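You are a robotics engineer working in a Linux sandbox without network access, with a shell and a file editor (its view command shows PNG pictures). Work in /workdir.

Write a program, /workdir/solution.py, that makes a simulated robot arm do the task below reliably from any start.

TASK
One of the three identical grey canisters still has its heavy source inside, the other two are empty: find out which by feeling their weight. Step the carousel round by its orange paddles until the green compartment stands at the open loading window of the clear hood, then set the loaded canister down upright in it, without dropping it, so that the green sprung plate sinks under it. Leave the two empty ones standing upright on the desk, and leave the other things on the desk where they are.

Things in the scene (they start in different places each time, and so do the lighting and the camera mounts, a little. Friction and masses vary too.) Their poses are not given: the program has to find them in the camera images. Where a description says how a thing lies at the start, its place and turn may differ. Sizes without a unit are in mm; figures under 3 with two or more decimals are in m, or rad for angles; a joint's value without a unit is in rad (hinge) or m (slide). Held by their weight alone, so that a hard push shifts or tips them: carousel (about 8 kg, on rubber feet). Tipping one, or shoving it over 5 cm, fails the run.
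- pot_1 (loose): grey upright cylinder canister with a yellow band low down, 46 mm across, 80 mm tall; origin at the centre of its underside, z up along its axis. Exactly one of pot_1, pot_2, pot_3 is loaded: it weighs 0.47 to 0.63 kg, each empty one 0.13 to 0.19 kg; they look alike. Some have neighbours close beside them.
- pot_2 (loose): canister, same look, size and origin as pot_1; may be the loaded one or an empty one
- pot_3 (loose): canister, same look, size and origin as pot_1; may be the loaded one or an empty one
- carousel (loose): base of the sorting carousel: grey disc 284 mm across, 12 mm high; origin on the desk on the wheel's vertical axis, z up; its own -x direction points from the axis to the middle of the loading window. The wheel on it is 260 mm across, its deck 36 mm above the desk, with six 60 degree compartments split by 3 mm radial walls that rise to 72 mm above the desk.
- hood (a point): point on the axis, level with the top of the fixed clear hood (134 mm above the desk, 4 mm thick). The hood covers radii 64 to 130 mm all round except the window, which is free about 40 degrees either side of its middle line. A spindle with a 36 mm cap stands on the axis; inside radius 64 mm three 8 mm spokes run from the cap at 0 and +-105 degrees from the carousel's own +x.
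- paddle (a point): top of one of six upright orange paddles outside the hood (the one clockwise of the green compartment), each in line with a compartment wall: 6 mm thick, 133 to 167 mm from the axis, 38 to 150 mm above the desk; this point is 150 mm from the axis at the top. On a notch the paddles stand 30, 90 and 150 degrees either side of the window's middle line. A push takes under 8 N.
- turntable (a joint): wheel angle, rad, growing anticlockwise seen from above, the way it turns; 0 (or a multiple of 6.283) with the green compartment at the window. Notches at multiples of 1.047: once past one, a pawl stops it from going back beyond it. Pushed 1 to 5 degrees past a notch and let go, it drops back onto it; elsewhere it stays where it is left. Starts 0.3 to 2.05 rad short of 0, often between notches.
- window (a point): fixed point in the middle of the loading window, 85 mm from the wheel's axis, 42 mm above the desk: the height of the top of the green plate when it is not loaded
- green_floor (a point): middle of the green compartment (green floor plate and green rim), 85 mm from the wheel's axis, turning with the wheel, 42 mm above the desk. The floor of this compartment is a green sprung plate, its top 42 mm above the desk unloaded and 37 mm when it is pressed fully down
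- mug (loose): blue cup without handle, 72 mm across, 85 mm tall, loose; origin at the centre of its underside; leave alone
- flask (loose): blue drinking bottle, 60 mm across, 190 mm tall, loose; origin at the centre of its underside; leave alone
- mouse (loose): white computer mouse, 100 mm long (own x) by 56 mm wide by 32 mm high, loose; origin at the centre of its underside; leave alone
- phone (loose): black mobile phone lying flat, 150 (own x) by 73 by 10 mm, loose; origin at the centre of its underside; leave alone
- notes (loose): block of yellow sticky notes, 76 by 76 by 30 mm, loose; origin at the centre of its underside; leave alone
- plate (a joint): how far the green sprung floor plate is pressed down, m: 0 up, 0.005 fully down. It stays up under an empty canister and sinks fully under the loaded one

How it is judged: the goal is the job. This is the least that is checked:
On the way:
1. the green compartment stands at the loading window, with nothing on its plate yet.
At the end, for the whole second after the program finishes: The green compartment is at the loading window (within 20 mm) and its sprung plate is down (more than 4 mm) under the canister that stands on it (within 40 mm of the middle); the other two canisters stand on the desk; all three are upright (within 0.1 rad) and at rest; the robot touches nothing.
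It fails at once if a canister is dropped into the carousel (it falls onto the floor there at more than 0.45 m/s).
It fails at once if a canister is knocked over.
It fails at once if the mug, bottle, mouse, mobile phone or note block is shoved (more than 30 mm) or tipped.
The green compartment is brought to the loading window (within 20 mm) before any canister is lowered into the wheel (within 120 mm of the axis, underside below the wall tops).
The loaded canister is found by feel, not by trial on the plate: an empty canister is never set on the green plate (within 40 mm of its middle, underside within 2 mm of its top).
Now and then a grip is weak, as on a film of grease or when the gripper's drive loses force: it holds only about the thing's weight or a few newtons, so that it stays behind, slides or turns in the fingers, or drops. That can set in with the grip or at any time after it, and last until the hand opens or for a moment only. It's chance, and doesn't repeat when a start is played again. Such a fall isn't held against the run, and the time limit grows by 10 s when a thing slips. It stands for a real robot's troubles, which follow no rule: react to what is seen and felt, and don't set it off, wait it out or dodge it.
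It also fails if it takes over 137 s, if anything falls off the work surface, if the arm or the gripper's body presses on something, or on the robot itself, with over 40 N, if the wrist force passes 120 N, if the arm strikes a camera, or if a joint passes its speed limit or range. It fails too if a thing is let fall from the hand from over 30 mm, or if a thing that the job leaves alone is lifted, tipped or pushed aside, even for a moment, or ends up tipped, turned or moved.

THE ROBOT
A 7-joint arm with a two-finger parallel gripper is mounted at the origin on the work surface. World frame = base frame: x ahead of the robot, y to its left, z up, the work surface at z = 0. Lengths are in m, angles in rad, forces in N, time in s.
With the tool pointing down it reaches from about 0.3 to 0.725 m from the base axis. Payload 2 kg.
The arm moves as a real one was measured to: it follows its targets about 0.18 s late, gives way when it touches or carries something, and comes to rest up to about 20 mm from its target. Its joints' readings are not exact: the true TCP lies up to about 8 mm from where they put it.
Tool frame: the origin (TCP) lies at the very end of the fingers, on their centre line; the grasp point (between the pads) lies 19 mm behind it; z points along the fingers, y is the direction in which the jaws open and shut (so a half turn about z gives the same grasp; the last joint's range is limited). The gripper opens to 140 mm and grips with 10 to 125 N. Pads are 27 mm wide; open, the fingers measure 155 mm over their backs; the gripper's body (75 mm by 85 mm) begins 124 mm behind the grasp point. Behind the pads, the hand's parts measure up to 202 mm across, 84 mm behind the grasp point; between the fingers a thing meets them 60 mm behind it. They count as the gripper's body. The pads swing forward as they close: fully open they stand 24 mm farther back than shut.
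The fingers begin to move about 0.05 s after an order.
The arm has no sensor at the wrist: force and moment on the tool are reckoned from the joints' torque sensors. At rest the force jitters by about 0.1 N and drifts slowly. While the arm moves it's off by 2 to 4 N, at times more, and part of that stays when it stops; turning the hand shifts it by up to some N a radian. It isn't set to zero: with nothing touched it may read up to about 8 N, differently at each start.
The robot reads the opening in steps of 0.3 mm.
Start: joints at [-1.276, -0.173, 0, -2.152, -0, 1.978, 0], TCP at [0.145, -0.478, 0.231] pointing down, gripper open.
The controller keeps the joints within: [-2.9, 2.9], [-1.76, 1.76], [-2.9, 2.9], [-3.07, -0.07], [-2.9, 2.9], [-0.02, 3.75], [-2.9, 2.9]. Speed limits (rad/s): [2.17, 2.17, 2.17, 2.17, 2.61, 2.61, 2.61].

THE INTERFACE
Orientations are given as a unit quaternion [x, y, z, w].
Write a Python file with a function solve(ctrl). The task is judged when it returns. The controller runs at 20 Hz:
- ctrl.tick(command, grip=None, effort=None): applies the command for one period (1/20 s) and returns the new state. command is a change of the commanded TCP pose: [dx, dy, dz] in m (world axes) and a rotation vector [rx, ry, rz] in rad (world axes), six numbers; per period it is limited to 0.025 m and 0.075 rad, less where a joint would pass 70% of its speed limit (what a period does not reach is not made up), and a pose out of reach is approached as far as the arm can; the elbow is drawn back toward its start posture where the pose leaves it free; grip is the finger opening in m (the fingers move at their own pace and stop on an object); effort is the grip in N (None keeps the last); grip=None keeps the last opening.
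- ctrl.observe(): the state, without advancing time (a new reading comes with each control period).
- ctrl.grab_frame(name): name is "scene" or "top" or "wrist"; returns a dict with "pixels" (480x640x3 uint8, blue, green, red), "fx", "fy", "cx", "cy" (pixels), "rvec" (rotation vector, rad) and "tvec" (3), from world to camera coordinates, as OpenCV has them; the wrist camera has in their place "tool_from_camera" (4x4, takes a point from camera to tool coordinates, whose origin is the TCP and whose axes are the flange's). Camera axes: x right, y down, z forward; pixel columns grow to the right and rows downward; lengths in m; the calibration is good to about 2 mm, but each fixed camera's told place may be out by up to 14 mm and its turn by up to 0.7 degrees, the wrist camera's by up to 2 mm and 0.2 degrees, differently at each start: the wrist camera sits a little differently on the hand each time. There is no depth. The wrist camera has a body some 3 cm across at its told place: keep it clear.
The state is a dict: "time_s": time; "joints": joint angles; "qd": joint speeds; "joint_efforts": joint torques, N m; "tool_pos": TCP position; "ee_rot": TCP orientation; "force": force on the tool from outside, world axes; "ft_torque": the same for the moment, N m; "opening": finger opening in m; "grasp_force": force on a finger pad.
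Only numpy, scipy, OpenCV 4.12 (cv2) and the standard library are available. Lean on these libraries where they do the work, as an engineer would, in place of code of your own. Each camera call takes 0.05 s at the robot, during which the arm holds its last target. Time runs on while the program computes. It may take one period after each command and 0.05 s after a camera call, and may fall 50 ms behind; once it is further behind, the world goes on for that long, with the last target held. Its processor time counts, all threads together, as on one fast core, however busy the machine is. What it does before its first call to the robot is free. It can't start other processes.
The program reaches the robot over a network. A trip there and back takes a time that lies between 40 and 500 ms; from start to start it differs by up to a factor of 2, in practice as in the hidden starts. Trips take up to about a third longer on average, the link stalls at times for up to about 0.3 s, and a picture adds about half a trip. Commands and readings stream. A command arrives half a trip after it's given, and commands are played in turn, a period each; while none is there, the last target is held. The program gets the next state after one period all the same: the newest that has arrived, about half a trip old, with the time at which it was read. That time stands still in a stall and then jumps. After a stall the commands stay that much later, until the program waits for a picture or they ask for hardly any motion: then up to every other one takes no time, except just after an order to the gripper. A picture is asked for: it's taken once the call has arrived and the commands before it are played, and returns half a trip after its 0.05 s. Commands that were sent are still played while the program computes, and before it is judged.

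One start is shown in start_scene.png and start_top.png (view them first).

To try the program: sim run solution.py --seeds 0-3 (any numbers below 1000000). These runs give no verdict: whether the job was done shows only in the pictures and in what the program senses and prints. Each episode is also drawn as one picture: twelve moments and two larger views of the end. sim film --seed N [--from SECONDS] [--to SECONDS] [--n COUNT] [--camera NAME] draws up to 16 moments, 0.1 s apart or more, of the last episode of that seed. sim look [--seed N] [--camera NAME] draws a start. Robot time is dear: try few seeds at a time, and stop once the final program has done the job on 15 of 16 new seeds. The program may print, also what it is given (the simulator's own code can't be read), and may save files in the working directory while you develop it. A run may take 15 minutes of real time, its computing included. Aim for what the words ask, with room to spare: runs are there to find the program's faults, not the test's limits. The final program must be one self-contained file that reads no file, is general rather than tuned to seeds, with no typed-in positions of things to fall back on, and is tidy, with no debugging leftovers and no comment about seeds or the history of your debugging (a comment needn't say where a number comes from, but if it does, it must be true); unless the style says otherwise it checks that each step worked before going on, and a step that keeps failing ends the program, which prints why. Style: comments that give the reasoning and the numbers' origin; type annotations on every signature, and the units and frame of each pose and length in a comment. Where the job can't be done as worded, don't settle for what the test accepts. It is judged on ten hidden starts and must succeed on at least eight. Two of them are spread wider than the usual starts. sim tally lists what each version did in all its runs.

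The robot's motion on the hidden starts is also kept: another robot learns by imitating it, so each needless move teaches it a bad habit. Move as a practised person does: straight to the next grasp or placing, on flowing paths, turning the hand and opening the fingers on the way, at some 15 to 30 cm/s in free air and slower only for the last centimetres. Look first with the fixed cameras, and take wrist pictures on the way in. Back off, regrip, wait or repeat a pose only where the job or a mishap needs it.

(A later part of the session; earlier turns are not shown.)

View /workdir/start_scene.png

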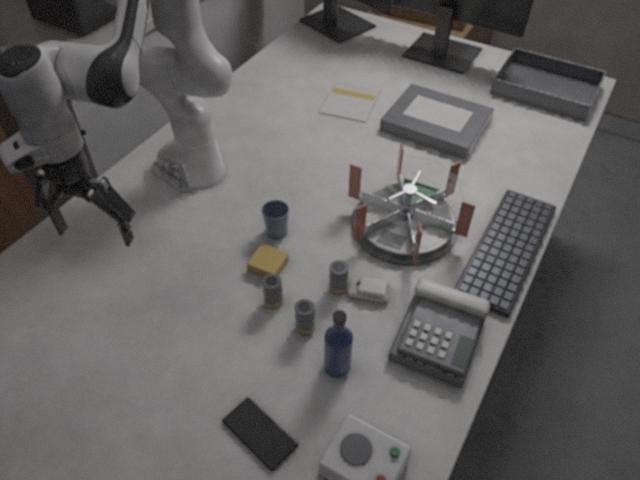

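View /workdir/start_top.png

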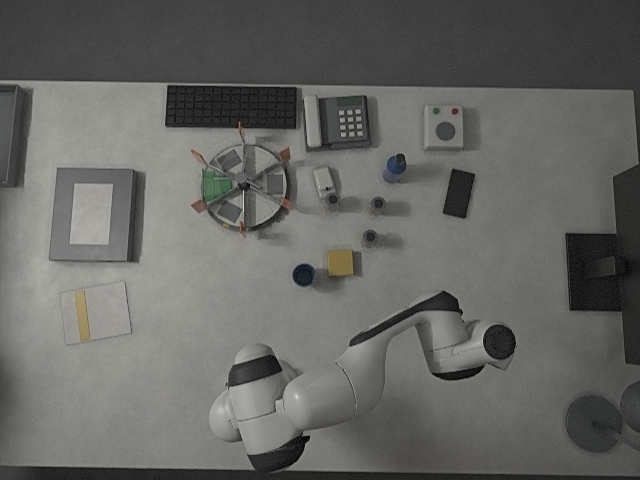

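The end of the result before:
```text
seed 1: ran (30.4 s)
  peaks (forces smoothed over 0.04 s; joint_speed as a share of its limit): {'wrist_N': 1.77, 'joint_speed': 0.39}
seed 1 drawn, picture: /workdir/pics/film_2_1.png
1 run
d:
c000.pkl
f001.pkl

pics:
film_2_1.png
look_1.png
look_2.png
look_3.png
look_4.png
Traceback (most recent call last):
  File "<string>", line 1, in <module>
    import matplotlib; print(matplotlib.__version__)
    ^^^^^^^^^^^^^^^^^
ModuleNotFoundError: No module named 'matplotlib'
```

```bash
cd /workdir; cat > an.py <<'E'
import pickle,cv2,numpy as np,sys
from scipy.spatial.transform import Rotation as Ro
np.set_printoptions(precision=2,suppress=True,linewidth=200)
log,fr=pickle.load(open('d/f001.pkl','rb'))
w=[f[1]['pixels'] for f in fr if f[0]=='wrist']
cv2.imwrite('a.png',np.vstack([np.hstack(w[i:i+2]) for i in (0,2,4)]))
for f in fr: print(f[0],f[2]['time_s'],f[3]['time_s'],f[4],f[2]['tool_pos']*1e3,f[3]['tool_pos']*1e3)
for i,(c,s) in enumerate(log):
  if i%3==0:
    R=Ro.from_quat(s['ee_rot']).as_matrix()
    print(i,'%.2f'%s['time_s'],(c[:3]*1e3).round(0),((s['tool_pos']-c[:3])*1e3).round(1),np.degrees([np.arctan2(R[1,0],R[0,0])-c[3],R[0,2],R[1,2]]).round(1),s['force'],'%.1f'%(s['opening']*1e3))
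E
python3 an.py
```

View /workdir/a.png

```text
top 0.0 0.4333 0 [ 145.16 -478.05  227.86] [ 145.15 -478.04  227.86]
scene 0.4333 1.05 0 [ 145.15 -478.04  227.86] [ 145.16 -478.07  227.89]
wrist 3.4417 4.075 48 [ 431.55 -282.93  259.38] [ 484.29 -247.59  263.1 ]
wrist 4.8167 5.4417 63 [ 483.77 -249.01  263.5 ] [ 483.79 -248.79  263.82]
wrist 8.2917 8.9167 120 [497.77  97.96 264.26] [497.6  100.04 264.39]
wrist 10.2667 10.9 147 [440.87  97.63 183.9 ] [440.81  99.31 186.45]
wrist 13.3583 13.9917 196 [439.23 101.14 187.  ] [439.21 101.15 186.99]
wrist 28.2917 28.9083 482 [ 454.76 -205.54  251.16] [ 454.74 -205.57  251.16]
0 1.10 [ 145. -478.  231.] [-0.3 -0.4 -3.2] [-0.1 -0.1  0.4] [-0.35 -4.38 -1.3 ] 139.9
3 1.25 [ 152. -474.  232.] [-6.4 -4.5 -3.9] [-1.  -0.1  0.4] [-0.19 -4.47 -1.15] 139.9
6 1.40 [ 164. -465.  233.] [-19.2 -13.2  -5.4] [-2.9 -0.1  0.4] [-0.35 -4.37 -1.04] 139.9
9 1.54 [ 183. -452.  235.] [-37.4 -25.6  -7.5] [-5.6 -0.1  0.4] [-0.02 -4.17 -1.53] 126.0
12 1.69 [ 205. -437.  238.] [-59.4 -40.9 -10.2] [-8.9 -0.1  0.3] [-0.62 -4.42 -1.35] 88.6
15 1.85 [ 232. -419.  241.] [-78.1 -56.5 -13.2] [-12.   -0.2   0.3] [-2.42 -4.07 -1.95] 75.0
18 2.00 [ 261. -399.  244.] [-91.  -70.6 -16.3] [-14.3  -0.4   0.2] [-0.29 -3.91  0.26] 75.0
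21 2.15 [ 292. -378.  248.] [-100.2  -81.6  -18.5] [-16.1  -0.5  -0. ] [-1.06 -3.44 -2.65] 75.0
24 2.30 [ 323. -357.  252.] [-106.9  -88.3  -19.4] [-17.4  -0.6  -0.3] [-0.8  -2.89 -1.66] 75.0
27 2.45 [ 354. -336.  255.] [-109.7  -90.2  -19.2] [-18.   -0.6  -0.4] [ 0.68 -2.99 -2.35] 75.0
30 2.60 [ 384. -316.  259.] [-109.   -89.   -18.8] [-18.   -0.5  -0.5] [ 0.39 -2.43 -2.71] 75.0
33 2.74 [ 411. -297.  262.] [-107.5  -85.7  -19.9] [-17.8  -0.4  -0.6] [ 0.79 -3.48 -2.39] 75.0
36 2.90 [ 435. -280.  265.] [-100.7  -76.7  -21.1] [-16.5  -0.3  -0.8] [-0.58 -1.63 -2.58] 75.0
39 3.04 [ 455. -267.  267.] [-94.2 -68.1 -18.6] [-15.2  -0.2  -1.1] [ 1.85 -0.76 -1.49] 75.0
42 3.19 [ 470. -257.  269.] [-81.3 -56.8 -14.6] [-13.    0.   -1.4] [ 0.74 -2.34 -1.59] 75.0
45 3.34 [ 478. -251.  270.] [-63.2 -43.3 -11.9] [-10.3   0.3  -1.3] [ 0.14 -0.67 -2.09] 75.0
48 4.12 [ 480. -250.  270.] [ 4.4  2.2 -6.9] [-0.9  0.9  0.1] [ 0.76  0.35 -1.82] 75.0
51 4.28 [ 480. -250.  270.] [ 4.1  1.6 -6.8] [-0.9  0.8  0.1] [ 0.62  0.29 -2.1 ] 75.0
54 4.42 [ 480. -250.  270.] [ 4.1  1.5 -6.6] [-0.9  0.8  0.1] [ 0.3   0.34 -2.19] 75.0
57 4.57 [ 480. -250.  270.] [ 4.1  1.5 -6.6] [-0.9  0.8  0.1] [ 0.28  0.71 -2.49] 75.0
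60 4.72 [ 480. -250.  270.] [ 3.9  1.1 -6.6] [-0.9  0.8  0.1] [ 0.15  0.6  -2.32] 75.0
63 5.49 [ 480. -249.  270.] [ 3.8  0.6 -6.2] [-0.8  0.9  0.1] [ 0.81  0.59 -1.14] 75.0
66 5.63 [ 481. -241.  270.] [ 3.3 -7.7 -6.2] [-1.3  0.9  0.1] [ 0.75  0.68 -0.9 ] 75.0
69 5.79 [ 481. -224.  270.] [  2.3 -24.7  -6.2] [-2.5  0.9  0.1] [ 0.44  0.45 -0.99] 75.0
72 5.93 [ 483. -200.  270.] [  1.  -48.8  -6.2] [-4.   0.9  0.1] [ 0.53  0.45 -0.92] 75.0
75 6.08 [ 485. -170.  270.] [ -0.2 -76.9  -6.2] [-5.8  0.8  0.1] [ 1.34 -0.82 -0.08] 75.0
78 6.23 [ 486. -136.  270.] [   0.8 -102.3   -6.5] [-7.1  0.7  0.2] [ 0.53 -0.76 -1.31] 75.0
81 6.39 [ 489. -100.  270.] [   4.5 -121.3   -6.7] [-7.5  0.4  0.4] [ 0.21 -1.27  0.15] 75.0
84 6.53 [491. -63. 270.] [   6.2 -137.2   -6.8] [-7.8  0.2  0.3] [ 3.07 -0.87 -1.72] 75.0
87 6.69 [493. -26. 270.] [   6.3 -143.3   -6.2] [-7.8  0.   0. ] [ 1.62 -1.05 -0.57] 75.0
90 6.83 [495.   9. 270.] [   6.1 -143.9   -5.4] [-7.9 -0.  -0.1] [ 1.48  0.76 -1.77] 75.0
93 6.99 [497.  41. 270.] [   5.7 -134.3   -4.6] [-7.4 -0.  -0.1] [ 3.71 -0.5  -0.66] 75.0
96 7.14 [498.  67. 270.] [   5.2 -121.9   -4.3] [-6.7 -0.  -0.2] [ 1.31 -0.21 -0.99] 75.0
99 7.29 [499.  86. 270.] [   4.9 -104.4   -4.3] [-5.6 -0.  -0.2] [ 1.45 -0.29 -0.71] 75.0
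102 7.43 [500.  98. 270.] [  4.4 -83.5  -4.6] [-4.2 -0.  -0.3] [ 1.03  1.14 -2.62] 75.0
105 7.59 [500. 100. 270.] [  2.3 -54.5  -5.1] [-2.3 -0.1 -0.4] [ 3.41  0.95 -1.9 ] 75.0
108 7.73 [500. 100. 270.] [ -0.3 -31.8  -5.4] [-0.9 -0.1 -0.5] [ 3.09  1.27 -0.53] 75.0
111 7.88 [500. 100. 270.] [ -2.6 -14.4  -5.4] [ 0.3 -0.  -0.5] [ 2.45 -0.17 -1.75] 75.0
114 8.03 [500. 100. 270.] [-3.  -4.1 -5.3] [ 0.9 -0.  -0.4] [ 2.65  0.49 -0.07] 75.0
117 8.18 [500. 100. 270.] [-2.6 -1.5 -5.6] [ 1.1 -0.1 -0.2] [2.79 0.95 0.28] 75.0
120 8.97 [499. 100. 268.] [-1.2  0.1 -4.1] [ 1.  -0.2  0.5] [ 0.6   1.17 -0.12] 75.0
123 9.12 [484. 100. 249.] [13.1  0.  15. ] [ 0.9 -0.2  0.5] [0.97 0.76 0.03] 75.0
126 9.28 [463. 100. 220.] [35.   0.  44.2] [ 0.9 -0.2  0.5] [0.9  0.88 0.02] 75.0
129 9.42 [444. 100. 196.] [53.2  0.  68.4] [ 0.9 -0.2  0.5] [ 0.97  0.79 -0.09] 61.1
132 9.57 [440. 100. 190.] [54.9  0.6 70.9] [ 1.  -0.6  0.6] [2.93 2.17 2.33] 21.3
135 9.72 [440. 100. 190.] [45.4  1.4 49.9] [ 1.1 -1.2  0.4] [2.94 1.55 1.24] 0.0
138 9.88 [440. 100. 190.] [27.6  1.2 19. ] [ 1.3 -1.7 -0. ] [ 1.05  2.14 -2.58] 0.0
141 10.02 [440. 100. 190.] [10.  -0.1 -2.9] [ 1.3 -2.1 -0.4] [ 1.77  2.16 -2.41] 0.0
144 10.17 [440. 100. 190.] [ 1.4 -1.7 -8.1] [ 1.3 -2.  -0.6] [ 3.64  1.25 -0.46] 0.0
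147 10.96 [440. 100. 190.] [ 0.8 -0.7 -3.6] [ 0.9 -1.5  0. ] [ 4.18  1.24 -1.56] 0.0
150 11.11 [440. 100. 190.] [ 0.8 -0.7 -3.5] [-1.6 -1.5  0. ] [ 4.2   1.21 -1.52] 0.0
153 11.26 [440. 100. 190.] [ 0.8 -0.7 -3.5] [-6.5 -1.5  0. ] [ 4.15  1.06 -1.51] 0.0
156 11.41 [440. 100. 190.] [ 0.8 -0.7 -3.5] [-13.3  -1.5   0. ] [ 4.12  0.87 -1.8 ] 0.0
159 11.56 [440. 100. 190.] [ 0.5  0.3 -3.5] [-21.3  -1.5   0.1] [ 3.96  0.79 -1.55] 0.0
162 11.71 [440. 100. 190.] [ 0.1  1.7 -3.3] [-27.9  -1.5   0.1] [ 2.44 -0.17 -2.79] 0.0
165 11.85 [440. 100. 190.] [-0.1  2.  -3.2] [-32.2  -1.5   0.2] [ 1.65 -0.83 -1.05] 0.0
168 12.00 [440. 100. 190.] [-0.1  1.4 -3.1] [-34.   -1.5   0.2] [ 2.29  0.86 -2.28] 0.0
171 12.15 [440. 100. 190.] [-0.2  1.1 -2.9] [-33.6  -1.5   0.2] [ 2.01  1.93 -1.76] 0.0
174 12.31 [440. 100. 190.] [-0.3  1.  -2.9] [-30.6  -1.5   0.2] [ 0.95  2.85 -0.03] 0.0
177 12.45 [440. 100. 190.] [-0.4  1.  -2.9] [-26.3  -1.5   0.2] [-0.28  3.46 -0.42] 0.0
180 12.60 [440. 100. 190.] [-0.5  0.9 -2.9] [-19.4  -1.5   0.2] [-0.89  4.65 -0.44] 0.0
183 12.75 [440. 100. 190.] [-0.6  0.9 -2.9] [-12.   -1.5   0.2] [-2.63  3.97 -1.  ] 0.0
186 12.91 [440. 100. 190.] [-0.7  1.  -2.9] [-6.  -1.5  0.1] [-0.13  3.73 -2.59] 0.0
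189 13.06 [440. 100. 190.] [-0.7  1.  -3. ] [-2.5 -1.5  0.1] [-0.98  3.28 -1.05] 0.0
192 13.20 [440. 100. 190.] [-0.8  1.1 -3. ] [-1.4 -1.5  0.1] [-2.16  2.9  -0.89] 0.0
195 13.36 [440. 100. 190.] [-0.8  1.1 -3. ] [-1.1 -1.5  0.1] [-1.33  3.39 -0.6 ] 0.0
198 14.14 [440.  94. 191.] [-1.   7.  -4.4] [ 0.4 -1.5  0.1] [-1.47  3.75 -0.71] 0.0
201 14.28 [441.  78. 195.] [-1.6 23.4 -8.2] [ 4.1 -1.5  0.1] [-1.16  3.95 -0.67] 0.0
204 14.43 [442.  53. 201.] [ -2.4  48.  -13.9] [ 9.7 -1.5  0.1] [-1.2   3.79 -1.04] 2.4
207 14.58 [443.  22. 208.] [ -3.3  78.5 -21.2] [16.8 -1.5  0.1] [-1.31  4.76 -0.84] 39.1
210 14.74 [444. -13. 216.] [ -2.9 107.2 -29. ] [23.8 -1.5  0.3] [-1.36  5.56 -0.99] 46.1
213 14.88 [445. -50. 225.] [ -0.  127.2 -35.2] [28.8 -1.2  0.4] [-2.15  6.6  -2.01] 46.1
216 15.04 [446. -87. 234.] [  4.4 134.7 -38.2] [31.1 -0.5  0.5] [-2.34  5.74 -2.76] 46.1
219 15.18 [ 447. -122.  242.] [  4.4 138.3 -40.8] [32.5 -0.1  0.6] [-0.03  5.6  -1.79] 46.1
222 15.33 [ 448. -153.  249.] [  1.9 133.8 -41.2] [31.7  0.1  0.6] [-0.31  3.51 -2.15] 46.1
225 15.48 [ 449. -178.  255.] [  0.7 121.3 -37.8] [28.9  0.3  0.6] [ 0.18  4.05 -1.17] 46.1
228 15.64 [ 450. -194.  259.] [ -0.8  99.  -30. ] [23.9  0.7  0.6] [ 0.14  2.96 -2.56] 46.1
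231 15.79 [ 450. -200.  260.] [ -1.5  71.4 -21.4] [17.5  1.1  0.6] [ 0.68  2.28 -1.44] 46.1
234 15.93 [ 450. -200.  260.] [ -1.   43.6 -14.5] [11.1  1.2  0.5] [0.54 2.29 0.26] 46.1
237 16.09 [ 450. -200.  260.] [ 0.1 19.  -9.6] [5.6 1.1 0.3] [ 1.95  0.51 -0.74] 46.1
240 16.24 [ 450. -200.  260.] [ 1.4  4.2 -7.3] [2.5 0.9 0.1] [ 1.08  2.39 -0.35] 46.1
243 16.38 [ 450. -200.  260.] [ 2.4 -1.1 -6.9] [1.5 0.8 0. ] [ 1.36  1.13 -1.58] 46.1
246 16.53 [ 450. -200.  260.] [ 2.8 -1.4 -7.2] [ 1.2  0.7 -0. ] [ 1.11  2.17 -1.19] 46.1
249 16.68 [ 450. -200.  260.] [ 2.8 -1.1 -7.1] [ 1.2  0.7 -0.1] [ 0.68  1.93 -0.67] 46.1
252 16.84 [ 450. -200.  260.] [ 2.6 -1.5 -6.4] [ 1.2  0.6 -0.2] [ 0.58  1.93 -0.75] 46.1
255 16.99 [ 450. -200.  254.] [ 2.4 -2.  -0.5] [ 1.1  0.6 -0.3] [ 0.46  1.66 -0.97] 46.1
258 17.13 [ 450. -200.  244.] [ 2.2 -2.4  9.6] [ 1.1  0.6 -0.4] [ 0.3   2.12 -0.5 ] 46.1
261 17.29 [ 450. -200.  233.] [ 2.  -2.7 20.8] [ 1.1  0.5 -0.5] [ 0.6   2.24 -0.58] 46.1
264 17.43 [ 450. -200.  224.] [ 1.8 -3.  29.3] [ 1.1  0.5 -0.5] [ 0.96  2.3  -0.29] 46.1
267 17.59 [ 450. -200.  220.] [ 0.9 -3.3 29.4] [ 1.   0.  -0.5] [2.35 2.38 0.28] 46.1
270 17.73 [ 450. -200.  220.] [-1.6 -2.9 21.7] [ 1.  -0.8 -0.3] [ 2.23  2.4  -0.52] 46.1
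273 17.89 [ 450. -200.  220.] [-2.4 -2.9 10. ] [ 0.9 -1.2 -0.2] [ 2.42  2.52 -0.12] 46.1
276 18.03 [ 450. -200.  220.] [-2.7 -2.8  1.2] [ 0.9 -1.3 -0.2] [ 1.07  2.24 -1.18] 46.1
279 18.19 [ 450. -200.  220.] [-3.2 -2.6 -2.4] [ 0.8 -1.5 -0.2] [2.3  0.13 0.2 ] 46.1
282 18.34 [ 450. -200.  220.] [-3.1 -2.6 -2.4] [ 0.8 -1.4 -0.2] [2.43 0.04 0.4 ] 46.1
285 18.49 [ 450. -200.  220.] [-3.1 -2.6 -2.3] [ 0.8 -1.4 -0.2] [ 1.85 -0.03  0.46] 46.1
288 18.63 [ 450. -200.  220.] [-3.  -2.6 -2.3] [ 0.7 -1.4 -0.2] [2.17 0.16 0.33] 46.1
291 18.79 [ 450. -200.  220.] [-3.  -2.6 -2.3] [ 0.7 -1.4 -0.2] [ 2.13 -0.38 -0.03] 46.1
294 18.94 [ 450. -200.  221.] [-3.  -2.6 -3.7] [ 0.7 -1.4 -0.2] [ 2.22 -0.67  0.2 ] 46.1
297 19.09 [ 450. -200.  228.] [-3.  -2.5 -9.7] [ 0.6 -1.4 -0.2] [ 2.26 -0.9   0.19] 46.1
300 19.23 [ 450. -200.  235.] [ -3.   -2.5 -17. ] [ 0.6 -1.4 -0.2] [ 2.27 -0.97 -0.01] 46.1
303 19.39 [ 450. -200.  240.] [ -3.   -2.5 -21.8] [ 0.6 -1.4 -0.2] [ 2.63 -0.84 -0.13] 46.1
306 19.53 [ 450. -200.  240.] [ -3.   -2.5 -22.2] [ 0.6 -1.4 -0.2] [ 2.67 -1.09 -0.  ] 46.1
309 19.69 [ 450. -200.  240.] [ -1.6  -3.1 -20.1] [ 0.6 -1.2 -0.3] [-0.13 -0.47 -0.84] 46.1
312 19.83 [ 450. -200.  240.] [  1.8  -4.5 -14.8] [ 0.5 -0.6 -0.5] [ 1.03 -0.   -2.8 ] 46.1
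315 19.99 [ 450. -200.  240.] [  4.3  -5.5 -10.1] [ 0.5 -0.1 -0.7] [ 1.5   0.55 -2.17] 46.1
318 20.13 [ 450. -200.  240.] [ 4.6 -5.6 -9.2] [ 0.5 -0.  -0.8] [ 1.05  0.62 -2.89] 46.1
321 20.29 [ 450. -200.  240.] [ 4.6 -5.6 -9.2] [ 0.5 -0.  -0.8] [ 1.04  0.71 -3.22] 46.1
324 20.43 [ 450. -200.  240.] [ 4.6 -5.6 -9.2] [ 0.5 -0.  -0.8] [ 1.12  0.72 -3.41] 46.1
327 20.58 [ 450. -200.  240.] [ 4.6 -5.6 -9.2] [ 0.4 -0.  -0.8] [ 1.12  0.49 -3.08] 46.1
330 20.74 [ 450. -200.  240.] [ 4.6 -5.6 -9.5] [ 0.4 -0.  -0.8] [ 1.19  0.32 -2.82] 46.1
333 20.89 [ 450. -200.  245.] [  4.6  -5.6 -14.3] [ 0.4 -0.  -0.8] [ 1.09  0.19 -3.09] 46.1
336 21.04 [ 450. -200.  252.] [  4.6  -5.6 -21.6] [ 0.4 -0.  -0.8] [ 0.92  0.07 -2.83] 46.1
339 21.18 [ 450. -200.  259.] [  4.6  -5.6 -27.7] [ 0.4 -0.  -0.8] [ 1.37 -0.26 -3.01] 46.1
342 21.33 [ 450. -200.  260.] [  4.4  -5.5 -28.7] [ 0.4 -0.1 -0.8] [ 1.19  0.52 -3.  ] 46.1
345 21.48 [ 450. -200.  260.] [  4.2  -5.5 -24.7] [ 0.4 -0.2 -0.7] [ 0.5   1.35 -2.12] 46.1
348 21.64 [ 450. -200.  260.] [  4.4  -5.6 -16.8] [ 0.3 -0.1 -0.8] [ 1.59  1.2  -1.68] 46.1
351 21.79 [ 450. -200.  260.] [  4.7  -5.7 -10.6] [ 0.3 -0.  -0.8] [ 3.46  2.31 -2.33] 46.1
354 21.93 [ 450. -200.  260.] [ 4.9 -5.7 -8.8] [ 0.3  0.1 -0.8] [ 1.46  2.09 -1.65] 46.1
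357 22.08 [ 450. -200.  260.] [ 4.7 -5.6 -8.8] [ 0.3  0.  -0.8] [ 1.77  2.08 -2.01] 46.1
360 22.23 [ 450. -200.  260.] [ 4.7 -5.6 -8.8] [ 0.3  0.  -0.8] [ 1.9   1.83 -2.06] 46.1
363 22.39 [ 450. -200.  260.] [ 4.7 -5.6 -8.8] [ 0.3  0.  -0.8] [ 1.9   1.83 -1.83] 46.1
366 22.53 [ 450. -200.  260.] [ 4.7 -5.6 -8.8] [ 0.3  0.  -0.8] [ 1.65  2.04 -1.77] 46.1
369 22.68 [ 450. -200.  256.] [ 4.7 -5.6 -5.1] [ 0.3  0.  -0.8] [ 1.76  1.9  -1.74] 46.1
372 22.84 [ 450. -200.  247.] [ 4.7 -5.6  3.9] [ 0.3  0.  -0.8] [ 1.82  2.02 -1.55] 46.1
375 22.98 [ 450. -200.  236.] [ 4.7 -5.6 14.9] [ 0.2  0.  -0.8] [ 1.76  1.94 -1.71] 46.1
378 23.14 [ 450. -200.  226.] [ 4.7 -5.6 24.9] [ 0.2  0.  -0.8] [ 1.73  2.27 -1.42] 46.1
381 23.29 [ 450. -200.  220.] [ 4.3 -5.3 30.1] [ 0.2 -0.  -0.8] [ 2.3   1.83 -0.16] 46.1
384 23.43 [ 450. -200.  220.] [ 0.5 -3.7 25.1] [ 0.2 -0.6 -0.5] [ 3.73  2.11 -0.55] 46.1
387 23.58 [ 450. -200.  220.] [-2.1 -2.5 14.8] [ 0.2 -1.1 -0.3] [ 2.29  2.78 -0.29] 46.1
390 23.73 [ 450. -200.  220.] [-2.6 -2.3  4.2] [ 0.2 -1.3 -0.3] [ 1.93  1.39 -1.36] 46.1
393 23.88 [ 450. -200.  220.] [-3.  -2.2 -1.8] [ 0.2 -1.5 -0.2] [ 2.83  0.72 -1.21] 46.1
396 24.04 [ 450. -200.  220.] [-3.  -2.2 -2.5] [ 0.2 -1.5 -0.2] [ 2.88  1.14 -1.52] 46.1
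399 24.19 [ 450. -200.  220.] [-2.9 -2.2 -2.4] [ 0.2 -1.5 -0.2] [ 2.36  1.   -1.33] 46.1
402 24.34 [ 450. -200.  220.] [-2.9 -2.2 -2.4] [ 0.2 -1.5 -0.2] [ 2.4   1.08 -1.34] 46.1
405 24.49 [ 450. -200.  220.] [-2.9 -2.2 -2.4] [ 0.2 -1.5 -0.2] [ 2.54  1.15 -1.48] 46.1
408 24.64 [ 450. -200.  220.] [-2.9 -2.2 -2.8] [ 0.2 -1.5 -0.2] [ 2.46  1.05 -1.66] 46.1
411 24.79 [ 450. -200.  225.] [-2.9 -2.2 -7.6] [ 0.2 -1.5 -0.2] [ 2.37  1.17 -1.26] 46.1
414 24.94 [ 450. -200.  232.] [ -2.9  -2.2 -14.9] [ 0.2 -1.5 -0.2] [ 2.47  1.1  -1.37] 46.1
417 25.09 [ 450. -200.  239.] [ -2.9  -2.2 -20.9] [ 0.2 -1.5 -0.2] [ 2.78  0.88 -1.3 ] 46.1
420 25.23 [ 450. -200.  240.] [ -2.9  -2.2 -22.4] [ 0.2 -1.5 -0.2] [ 2.42  1.18 -1.48] 46.1
423 25.39 [ 450. -200.  240.] [ -2.3  -2.5 -21.5] [ 0.2 -1.4 -0.2] [ 1.25  0.93 -2.4 ] 46.1
426 25.54 [ 450. -200.  240.] [  0.9  -3.9 -16.6] [ 0.2 -0.8 -0.5] [ 1.87  1.45 -3.54] 46.1
429 25.68 [ 450. -200.  240.] [  3.9  -5.2 -11.4] [ 0.2 -0.2 -0.7] [ 2.84  2.43 -2.51] 46.1
432 25.84 [ 450. -200.  240.] [ 4.7 -5.5 -9.3] [ 0.2 -0.  -0.8] [ 2.93  2.64 -2.24] 46.1
435 25.98 [ 450. -200.  240.] [ 4.7 -5.5 -9.2] [ 0.2 -0.  -0.8] [ 2.92  2.62 -2.44] 46.1
438 26.14 [ 450. -200.  240.] [ 4.7 -5.5 -9.2] [ 0.2 -0.  -0.8] [ 2.78  2.24 -2.69] 46.1
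441 26.29 [ 450. -200.  240.] [ 4.7 -5.5 -9.2] [ 0.2 -0.  -0.8] [ 2.87  2.45 -2.53] 46.1
444 26.44 [ 450. -200.  240.] [ 4.7 -5.5 -9.2] [ 0.2 -0.  -0.8] [ 2.93  2.32 -2.56] 46.1
447 26.59 [ 450. -200.  243.] [  4.7  -5.5 -12.3] [ 0.2 -0.  -0.8] [ 2.76  2.46 -2.46] 46.1
450 26.74 [ 450. -200.  250.] [  4.7  -5.5 -19.2] [ 0.2 -0.  -0.8] [ 3.    2.07 -2.69] 46.1
453 26.88 [ 450. -200.  257.] [  4.7  -5.5 -26.1] [ 0.2 -0.  -0.8] [ 2.88  2.13 -2.58] 46.1
456 27.03 [ 450. -200.  260.] [  4.6  -5.4 -29.1] [ 0.2 -0.  -0.8] [ 2.94  2.59 -2.4 ] 46.1
459 27.18 [ 450. -200.  260.] [  4.3  -5.3 -26.5] [ 0.2 -0.1 -0.8] [ 2.35  0.72 -3.27] 46.1
462 27.34 [ 450. -200.  260.] [  4.3  -5.4 -19.4] [ 0.2 -0.2 -0.8] [ 2.48  1.54 -2.8 ] 46.1
465 27.49 [ 450. -200.  260.] [  4.7  -5.5 -12.2] [ 0.1 -0.1 -0.8] [ 1.41  0.47 -3.05] 46.1
468 27.63 [ 450. -200.  260.] [ 4.9 -5.6 -9. ] [ 0.1  0.  -0.8] [ 1.29  1.32 -2.23] 46.1
471 27.79 [ 450. -200.  260.] [ 4.8 -5.5 -8.8] [ 0.1  0.  -0.8] [ 1.59  1.55 -1.96] 46.1
474 27.94 [ 450. -200.  260.] [ 4.8 -5.5 -8.8] [ 0.1  0.  -0.8] [ 1.52  1.9  -2.15] 46.1
477 28.09 [ 450. -200.  260.] [ 4.8 -5.5 -8.8] [ 0.1  0.  -0.8] [ 1.47  1.6  -2.01] 46.1
480 28.23 [ 450. -200.  260.] [ 4.8 -5.5 -8.8] [ 0.1  0.  -0.8] [ 1.75  1.59 -2.25] 46.1
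```

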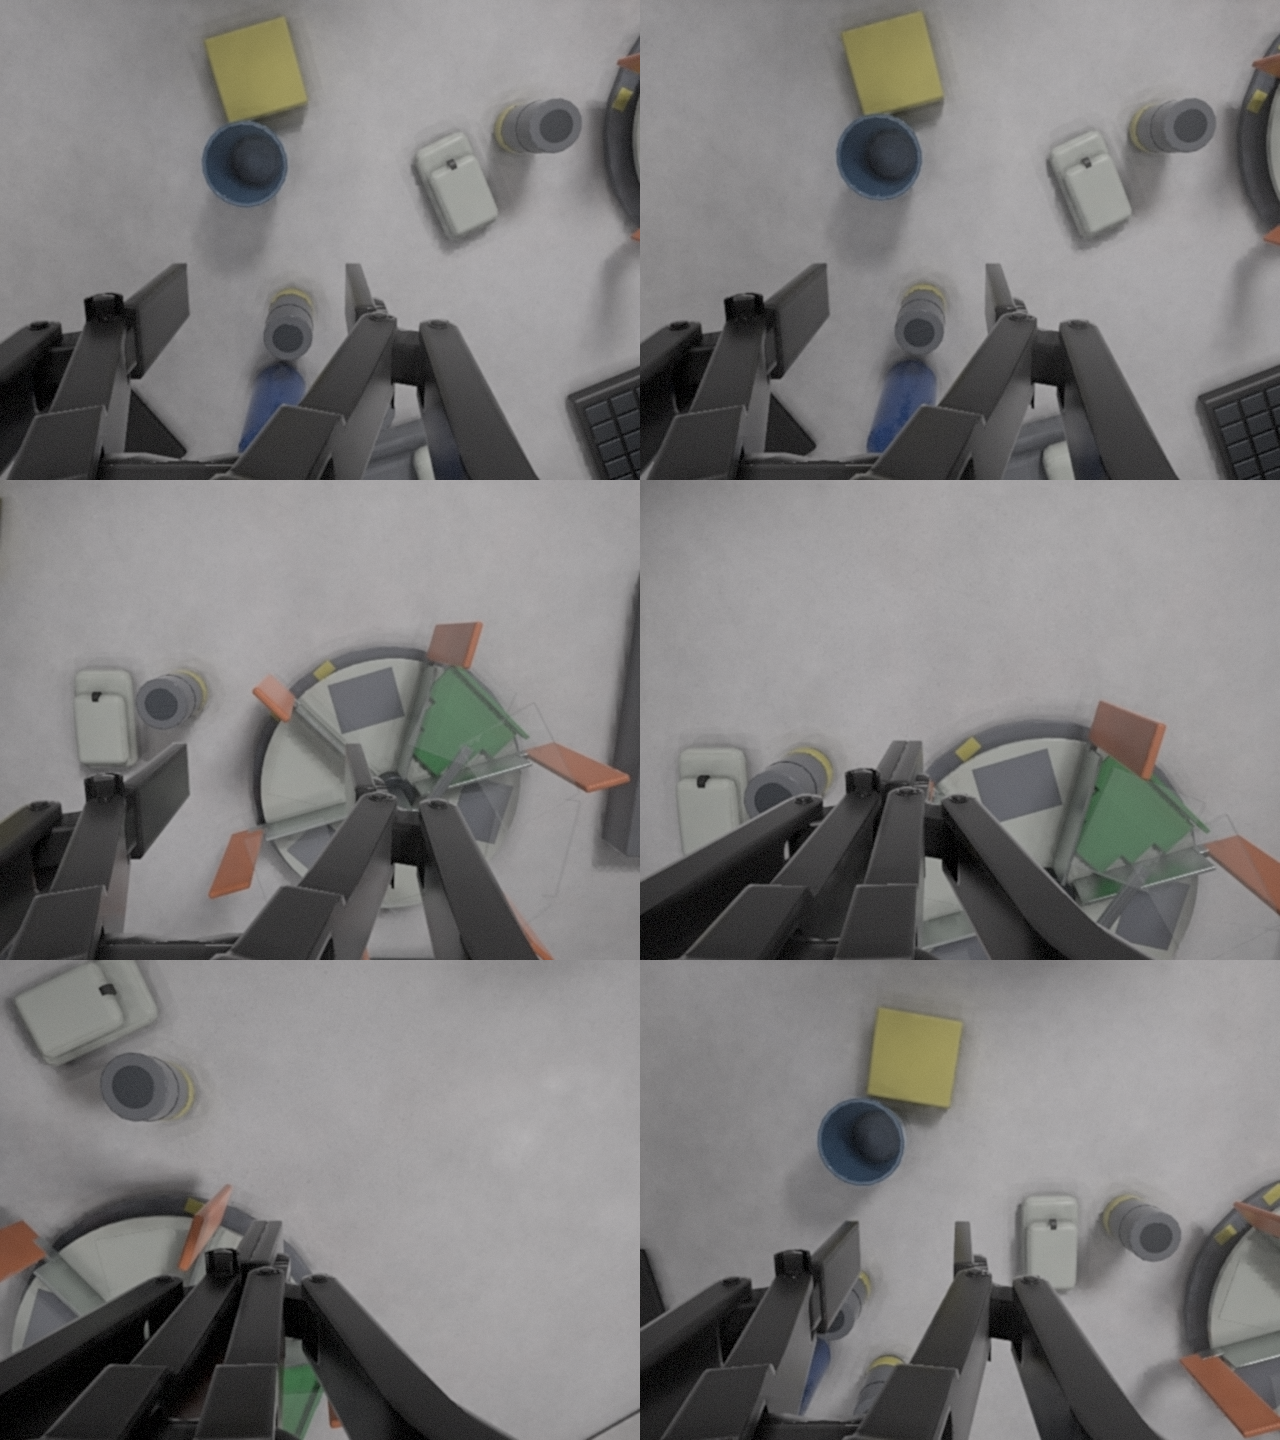

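```bash
cd /workdir; cat > kin.py <<'E'
import numpy as np
DH=[(0,.333,0),(0,0,-np.pi/2),(0,.316,np.pi/2),(.0825,0,np.pi/2),(-.0825,.384,-np.pi/2),(0,0,np.pi/2),(.088,0,np.pi/2)]
def fk(q,L=0.107):
    T=np.eye(4);Ts=[]
    for (a,d,al),t in zip(DH,q):
        ca,sa,c,s=np.cos(al),np.sin(al),np.cos(t),np.sin(t)
        T=T@np.array([[c,-s,0,a],[s*ca,c*ca,-sa,-d*sa],[s*sa,c*sa,ca,d*ca],[0,0,0,1]]);Ts.append(T)
    E=T.copy();E[:3,3]+=L*T[:3,2]
    J=np.array([np.r_[np.cross(t[:3,2],E[:3,3]-t[:3,3]),t[:3,2]] for t in Ts]).T
    return E,J,Ts
E
cat > an2.py <<'E'
import pickle,numpy as np
from kin import *
from scipy.spatial.transform import Rotation as Ro
np.set_printoptions(precision=3,suppress=True,linewidth=220)
log,fr=pickle.load(open('d/f001.pkl','rb'))
for i in (0,100,200,300):
    s=log[i][1];E,J,_=fk(s['joints'],0)
    print(E[:3,:3].T@(s['tool_pos']-E[:3,3]),Ro.from_matrix(E[:3,:3].T@Ro.from_quat(s['ee_rot']).as_matrix()).as_rotvec())
L=(E[:3,:3].T@(s['tool_pos']-E[:3,3]))[2];print(L)
np.set_printoptions(precision=2,suppress=True,linewidth=220)
for i in range(250,400,3):
    s=log[i][1];E,J,_=fk(s['joints'],L);w=np.r_[s['force'],s['ft_torque']]
    print(i,w,J.T@w,s['joint_efforts']+J.T@w,s['qd'])
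W=np.array([np.r_[s['force'],s['ft_torque']] for c,s in log[250:]]);print(W.std(0));print(np.corrcoef(W.T))
E
python3 an2.py
```

```text
[ 0.    -0.     0.351] [ 0.  0. -0.]
[ 0.    -0.     0.351] [ 0. -0. -0.]
[ 0.    -0.     0.351] [ 0.  0. -0.]
[ 0.    -0.     0.351] [ 0.  0. -0.]
0.35086599999999996
250 [ 0.62  1.78 -0.41 -0.02  0.06  0.16] [ 1.09  0.23  1.03 -0.33  0.47 -0.12 -0.16] [ -0.85 -25.2    1.31  25.83   1.28   1.86   0.42] [-0.06 -0.    0.06 -0.    0.   -0.    0.  ]
253 [ 0.89  1.94 -0.94 -0.01  0.09  0.15] [ 1.21  0.51  1.14 -0.54  0.54 -0.13 -0.15] [ -0.69 -25.17   1.41  25.77   1.44   1.89   0.39] [-0.06  0.    0.05 -0.   -0.   -0.    0.  ]
256 [ 0.85  1.5  -0.58 -0.02  0.06  0.14] [ 1.    0.3   0.94 -0.28  0.42 -0.03 -0.14] [ -0.79 -25.2    1.26  25.85   1.41   1.94   0.37] [-0.05 -0.    0.05 -0.   -0.   -0.   -0.  ]
259 [ 0.65  2.78 -0.85  0.01  0.07  0.23] [ 1.61  0.49  1.52 -0.72  0.74 -0.3  -0.23] [ -0.72 -25.03   1.22  25.51   1.75   1.73   0.35] [-0.05  0.    0.05 -0.   -0.   -0.    0.  ]
262 [ 0.52  2.51 -0.94  0.01  0.08  0.21] [ 1.45  0.55  1.36 -0.78  0.66 -0.33 -0.21] [ -0.8  -24.85   1.1   25.16   1.73   1.74   0.33] [-0.05  0.    0.05  0.   -0.   -0.    0.  ]
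265 [ 1.46  2.53 -0.17  0.    0.02  0.23] [ 1.67  0.05  1.58 -0.01  0.77  0.1  -0.23] [ -0.73 -24.77   1.13  24.29   1.91   2.36   0.3 ] [-0.05  0.04  0.04  0.    0.    0.   -0.  ]
268 [ 1.67  2.18 -0.41 -0.   -0.02  0.21] [ 1.53  0.1   1.45  0.06  0.72  0.23 -0.21] [ -0.76 -25.26   1.02  23.59   1.96   3.33   0.26] [-0.04  0.08  0.04 -0.03  0.   -0.    0.  ]
271 [ 2.56  4.29  0.51  0.03 -0.12  0.38] [ 2.82 -0.47  2.68  0.55  1.38  0.4  -0.38] [ -0.71 -26.     0.91  23.75   2.53   3.59   0.26] [-0.04  0.07  0.04 -0.1   0.    0.13 -0.  ]
274 [ 0.78  2.49  0.11 -0.03 -0.11  0.19] [ 1.47 -0.17  1.39  0.02  0.69  0.04 -0.19] [ -0.68 -26.45   1.    23.8    2.01   3.32   0.24] [-0.04  0.06  0.04 -0.11  0.01  0.14 -0.  ]
277 [ 1.6   1.48 -1.17 -0.02 -0.03  0.17] [ 1.15  0.41  1.09 -0.14  0.5   0.27 -0.17] [ -0.9  -27.31   0.78  24.45   1.85   3.67   0.21] [-0.04  0.03  0.03 -0.04  0.01  0.05  0.  ]
280 [ 2.35  0.06  0.55 -0.08 -0.15  0.04] [ 0.55 -0.69  0.53  1.35  0.24  0.97 -0.04] [ -0.73 -27.57   0.96  24.53   1.62   3.92   0.2 ] [-0.04  0.    0.03  0.    0.01  0.    0.  ]
283 [ 2.37 -0.11  0.25 -0.09 -0.16  0.04] [ 0.47 -0.56  0.46  1.26  0.2   0.99 -0.04] [ -0.78 -27.31   0.89  24.38   1.58   3.92   0.18] [-0.03  0.    0.03 -0.    0.01  0.   -0.  ]
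286 [ 2.05  0.07  0.36 -0.09 -0.13  0.04] [ 0.49 -0.55  0.47  1.13  0.2   0.84 -0.04] [ -0.7  -27.4    0.94  24.39   1.59   3.84   0.16] [-0.03  0.    0.03  0.    0.01 -0.    0.  ]
289 [ 2.35 -0.12  0.18 -0.09 -0.13  0.03] [ 0.45 -0.5   0.44  1.2   0.19  0.95 -0.03] [ -0.74 -27.36   0.87  24.42   1.58   3.93   0.15] [-0.03 -0.    0.03  0.    0.01 -0.   -0.  ]
292 [ 1.85 -0.12  0.17 -0.1  -0.13  0.02] [ 0.34 -0.44  0.34  1.    0.13  0.79 -0.02] [ -0.77 -27.41   0.84  24.27   1.53   3.76   0.13] [-0.03 -0.    0.03  0.    0.01 -0.    0.  ]
295 [ 2.42 -0.56  0.28 -0.11 -0.13 -0.01] [ 0.23 -0.58  0.24  1.37  0.08  1.05  0.01] [ -0.67 -27.49   0.91  24.49   1.5    3.98   0.1 ] [-0.03 -0.    0.03 -0.    0.    0.    0.  ]
298 [ 2.34 -0.85  0.34 -0.1  -0.12 -0.03] [ 0.07 -0.6   0.08  1.41  0.01  1.06  0.03] [ -0.76 -27.57   0.83  24.61   1.43   4.     0.12] [-0.02  0.    0.02 -0.    0.    0.   -0.  ]
301 [ 2.47 -0.74  0.04 -0.1  -0.13 -0.02] [ 0.15 -0.48  0.16  1.31  0.05  1.07  0.02] [ -0.71 -27.5    0.84  24.48   1.47   4.     0.1 ] [-0.02 -0.    0.02 -0.    0.    0.   -0.  ]
304 [ 2.52 -0.75 -0.2  -0.1  -0.12 -0.03] [ 0.14 -0.35  0.15  1.21  0.05  1.06  0.03] [ -0.68 -28.13   0.87  25.14   1.47   3.89   0.09] [-0.02  0.    0.02  0.    0.    0.    0.  ]
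307 [ 2.36 -1.15 -0.29 -0.11 -0.09 -0.05] [-0.08 -0.28 -0.07  1.15 -0.08  1.03  0.05] [ -0.75 -29.33   0.77  26.47   1.37   3.65   0.08] [-0.02 -0.    0.02  0.01  0.   -0.   -0.  ]
310 [ 0.4  -0.41 -2.54 -0.02  0.15 -0.01] [-0.11  1.32 -0.11 -1.08 -0.12 -0.15  0.01] [ -0.88 -28.87   0.66  25.96   1.35   2.46   0.09] [-0.02 -0.02  0.02  0.05  0.    0.    0.  ]
313 [ 1.53  0.43 -2.96  0.    0.17  0.04] [ 0.55  1.5   0.52 -1.04  0.22  0.02 -0.05] [ -0.65 -28.24   0.81  25.59   1.65   2.16   0.06] [-0.02 -0.03  0.02  0.04  0.01  0.   -0.  ]
316 [ 1.32  0.62 -2.16  0.01  0.15  0.08] [ 0.64  1.11  0.6  -0.76  0.24  0.01 -0.09] [ -0.79 -28.03   0.64  25.69   1.64   2.13   0.05] [-0.02 -0.02  0.02  0.    0.   -0.    0.  ]
319 [ 1.15  0.42 -3.13  0.02  0.21  0.07] [ 0.5   1.67  0.47 -1.32  0.17 -0.17 -0.07] [ -0.88 -27.91   0.56  25.56   1.59   2.09   0.05] [-0.02 -0.    0.02  0.    0.    0.   -0.  ]
322 [ 1.03  0.79 -3.39  0.04  0.24  0.07] [ 0.64  1.86  0.6  -1.58  0.25 -0.32 -0.08] [ -0.75 -27.93   0.65  25.53   1.68   2.03   0.04] [-0.02 -0.    0.01  0.   -0.    0.    0.  ]
325 [ 1.25  0.68 -3.2   0.03  0.24  0.07] [ 0.64  1.74  0.6  -1.39  0.24 -0.21 -0.08] [ -0.7  -28.09   0.7   25.69   1.66   2.11   0.03] [-0.01  0.    0.02  0.    0.   -0.    0.  ]
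328 [ 1.32  0.46 -3.1   0.02  0.22  0.05] [ 0.53  1.64  0.5  -1.25  0.2  -0.12 -0.06] [ -0.69 -28.     0.7   25.62   1.63   2.12   0.03] [-0.01  0.    0.01  0.    0.    0.   -0.  ]
331 [ 1.19 -0.09 -2.91  0.01  0.2   0.03] [ 0.24  1.53  0.22 -1.09  0.05 -0.05 -0.04] [ -0.83 -28.     0.54  25.67   1.48   2.17   0.01] [-0.01 -0.    0.01 -0.    0.    0.    0.  ]
334 [ 1.2   0.19 -3.09  0.02  0.21  0.04] [ 0.37  1.63  0.35 -1.23  0.12 -0.11 -0.04] [ -0.76 -27.95   0.61  25.6    1.56   2.13   0.01] [-0.01 -0.    0.01  0.    0.    0.    0.  ]
337 [ 1.26  0.06 -2.91  0.01  0.2   0.03] [ 0.31  1.52  0.3  -1.09  0.09 -0.05 -0.03] [ -0.74 -28.04   0.64  25.65   1.55   2.14   0.01] [-0.01 -0.    0.01 -0.    0.    0.    0.  ]
340 [ 1.63 -0.05 -2.84  0.01  0.2   0.02] [ 0.33  1.45  0.32 -0.9   0.1   0.09 -0.03] [ -0.76 -28.5    0.59  26.23   1.56   2.26  -0.01] [-0.01  0.    0.01  0.    0.   -0.    0.  ]
343 [ 1.28  0.07 -2.6  -0.01  0.15  0.04] [ 0.33  1.31  0.32 -0.88  0.1   0.04 -0.04] [ -0.83 -28.77   0.52  26.3    1.54   2.14  -0.01] [-0.01 -0.    0.01  0.06 -0.   -0.07  0.  ]
346 [ 2.58  1.73 -1.7   0.02  0.06  0.2 ] [ 1.52  0.74  1.44 -0.18  0.68  0.38 -0.2 ] [ -0.85 -28.95   0.39  26.32   1.99   2.27  -0.01] [-0.01 -0.02  0.01  0.1   0.   -0.12 -0.  ]
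349 [ 1.35  0.89 -1.54  0.    0.11  0.09] [ 0.77  0.79  0.74 -0.48  0.33  0.07 -0.09] [ -0.72 -28.11   0.59  25.87   1.74   2.11  -0.03] [-0.01 -0.03  0.01  0.09  0.   -0.1   0.  ]
352 [ 2.64  2.71 -0.94  0.05  0.06  0.28] [ 2.06  0.42  1.95  0.    0.97  0.32 -0.28] [ -0.78 -27.85   0.39  25.86   2.21   2.19  -0.03] [-0.01 -0.02  0.01  0.02  0.   -0.03 -0.  ]
355 [ 1.53  1.93 -2.07  0.05  0.15  0.19] [ 1.39  1.13  1.32 -0.9   0.63 -0.11 -0.2 ] [ -0.8  -27.67   0.43  25.75   1.96   2.03  -0.04] [-0.01  0.    0.01  0.    0.   -0.01 -0.  ]
358 [ 1.86  2.08 -2.13  0.04  0.13  0.19] [ 1.52  1.12  1.44 -0.81  0.71 -0.01 -0.19] [ -0.7  -27.62   0.52  25.72   2.03   2.06  -0.03] [-0.01 -0.    0.01 -0.    0.   -0.   -0.  ]
361 [ 1.78  1.77 -1.98  0.03  0.11  0.18] [ 1.35  1.02  1.29 -0.69  0.62  0.04 -0.18] [ -0.8  -27.65   0.45  25.73   1.95   2.09  -0.05] [-0.01 -0.    0.01 -0.   -0.   -0.   -0.  ]
364 [ 1.74  1.75 -1.95  0.03  0.11  0.18] [ 1.34  1.01  1.27 -0.7   0.61  0.03 -0.19] [ -0.84 -27.65   0.39  25.77   1.94   2.1   -0.05] [-0.01  0.    0.   -0.    0.    0.    0.  ]
367 [ 1.68  1.74 -1.82  0.03  0.09  0.19] [ 1.33  0.94  1.26 -0.64  0.6   0.04 -0.19] [ -0.86 -27.63   0.33  25.74   1.92   2.08  -0.06] [-0.01 -0.    0.01 -0.   -0.   -0.   -0.  ]
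370 [ 1.71  1.78 -1.85  0.04  0.11  0.19] [ 1.35  0.96  1.29 -0.66  0.62  0.02 -0.2 ] [ -0.86 -27.63   0.32  25.71   1.94   2.06  -0.06] [-0.01  0.    0.01 -0.    0.    0.    0.  ]
373 [ 1.99  2.28 -1.78  0.04  0.1   0.2 ] [ 1.64  0.91  1.56 -0.6   0.79  0.06 -0.2 ] [ -0.62 -27.62   0.56  25.72   2.1    2.07  -0.05] [-0.01  0.    0.01  0.    0.    0.    0.  ]
376 [ 1.7   2.02 -1.81  0.04  0.08  0.21] [ 1.47  0.93  1.4  -0.66  0.68  0.02 -0.21] [ -0.83 -27.46   0.36  25.54   1.99   2.05  -0.05] [-0.01 -0.    0.01 -0.    0.   -0.    0.  ]
379 [ 1.71  2.18 -1.61  0.04  0.08  0.21] [ 1.55  0.83  1.48 -0.59  0.73  0.02 -0.21] [ -0.77 -26.29   0.38  24.15   2.03   2.21  -0.07] [-0.01  0.    0.01 -0.    0.   -0.    0.  ]
382 [ 1.69  1.31  0.07 -0.02 -0.02  0.13] [ 1.07 -0.15  1.03  0.47  0.5   0.4  -0.13] [ -0.74 -25.74   0.45  23.77   1.83   3.03  -0.08] [-0.01  0.01  0.01 -0.06  0.    0.    0.  ]
385 [ 1.73  2.02  0.46  0.   -0.06  0.21] [ 1.47 -0.35  1.4   0.58  0.69  0.37 -0.21] [ -0.84 -25.66   0.3   23.74   1.95   3.61  -0.08] [-0.    0.04  0.   -0.12  0.    0.09 -0.  ]
388 [ 2.42  1.59 -0.3  -0.02 -0.11  0.19] [ 1.39 -0.13  1.32  0.64  0.65  0.65 -0.19] [ -0.89 -26.48   0.29  24.1    1.93   3.74  -0.09] [-0.01  0.06  0.   -0.13  0.    0.16  0.  ]
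391 [ 2.64  1.03 -1.15 -0.03 -0.07  0.14] [ 1.14  0.26  1.08  0.41  0.52  0.7  -0.14] [ -0.8  -27.61   0.41  24.68   1.86   3.89  -0.08] [-0.01  0.04  0.01 -0.07 -0.    0.09 -0.  ]
394 [ 3.43  1.15 -1.68 -0.03 -0.04  0.15] [ 1.36  0.46  1.29  0.44  0.62  0.87 -0.15] [ -0.71 -27.59   0.48  24.6    1.96   4.08  -0.07] [-0.    0.01  0.   -0.   -0.    0.    0.  ]
397 [ 2.75  0.94 -1.62 -0.02  0.    0.12] [ 1.1   0.54  1.04  0.19  0.49  0.64 -0.12] [ -0.7  -27.56   0.5   24.52   1.86   3.93  -0.08] [-0.  0.  0.  0.  0.  0. -0.]
[0.76 1.02 1.11 0.05 0.11 0.09]
[[ 1.    0.1   0.12 -0.02 -0.37  0.29]
 [ 0.1   1.   -0.17  0.74  0.27  0.97]
 [ 0.12 -0.17  1.   -0.75 -0.92 -0.15]
 [-0.02  0.74 -0.75  1.    0.8   0.72]
 [-0.37  0.27 -0.92  0.8   1.    0.19]
 [ 0.29  0.97 -0.15  0.72  0.19  1.  ]]
```

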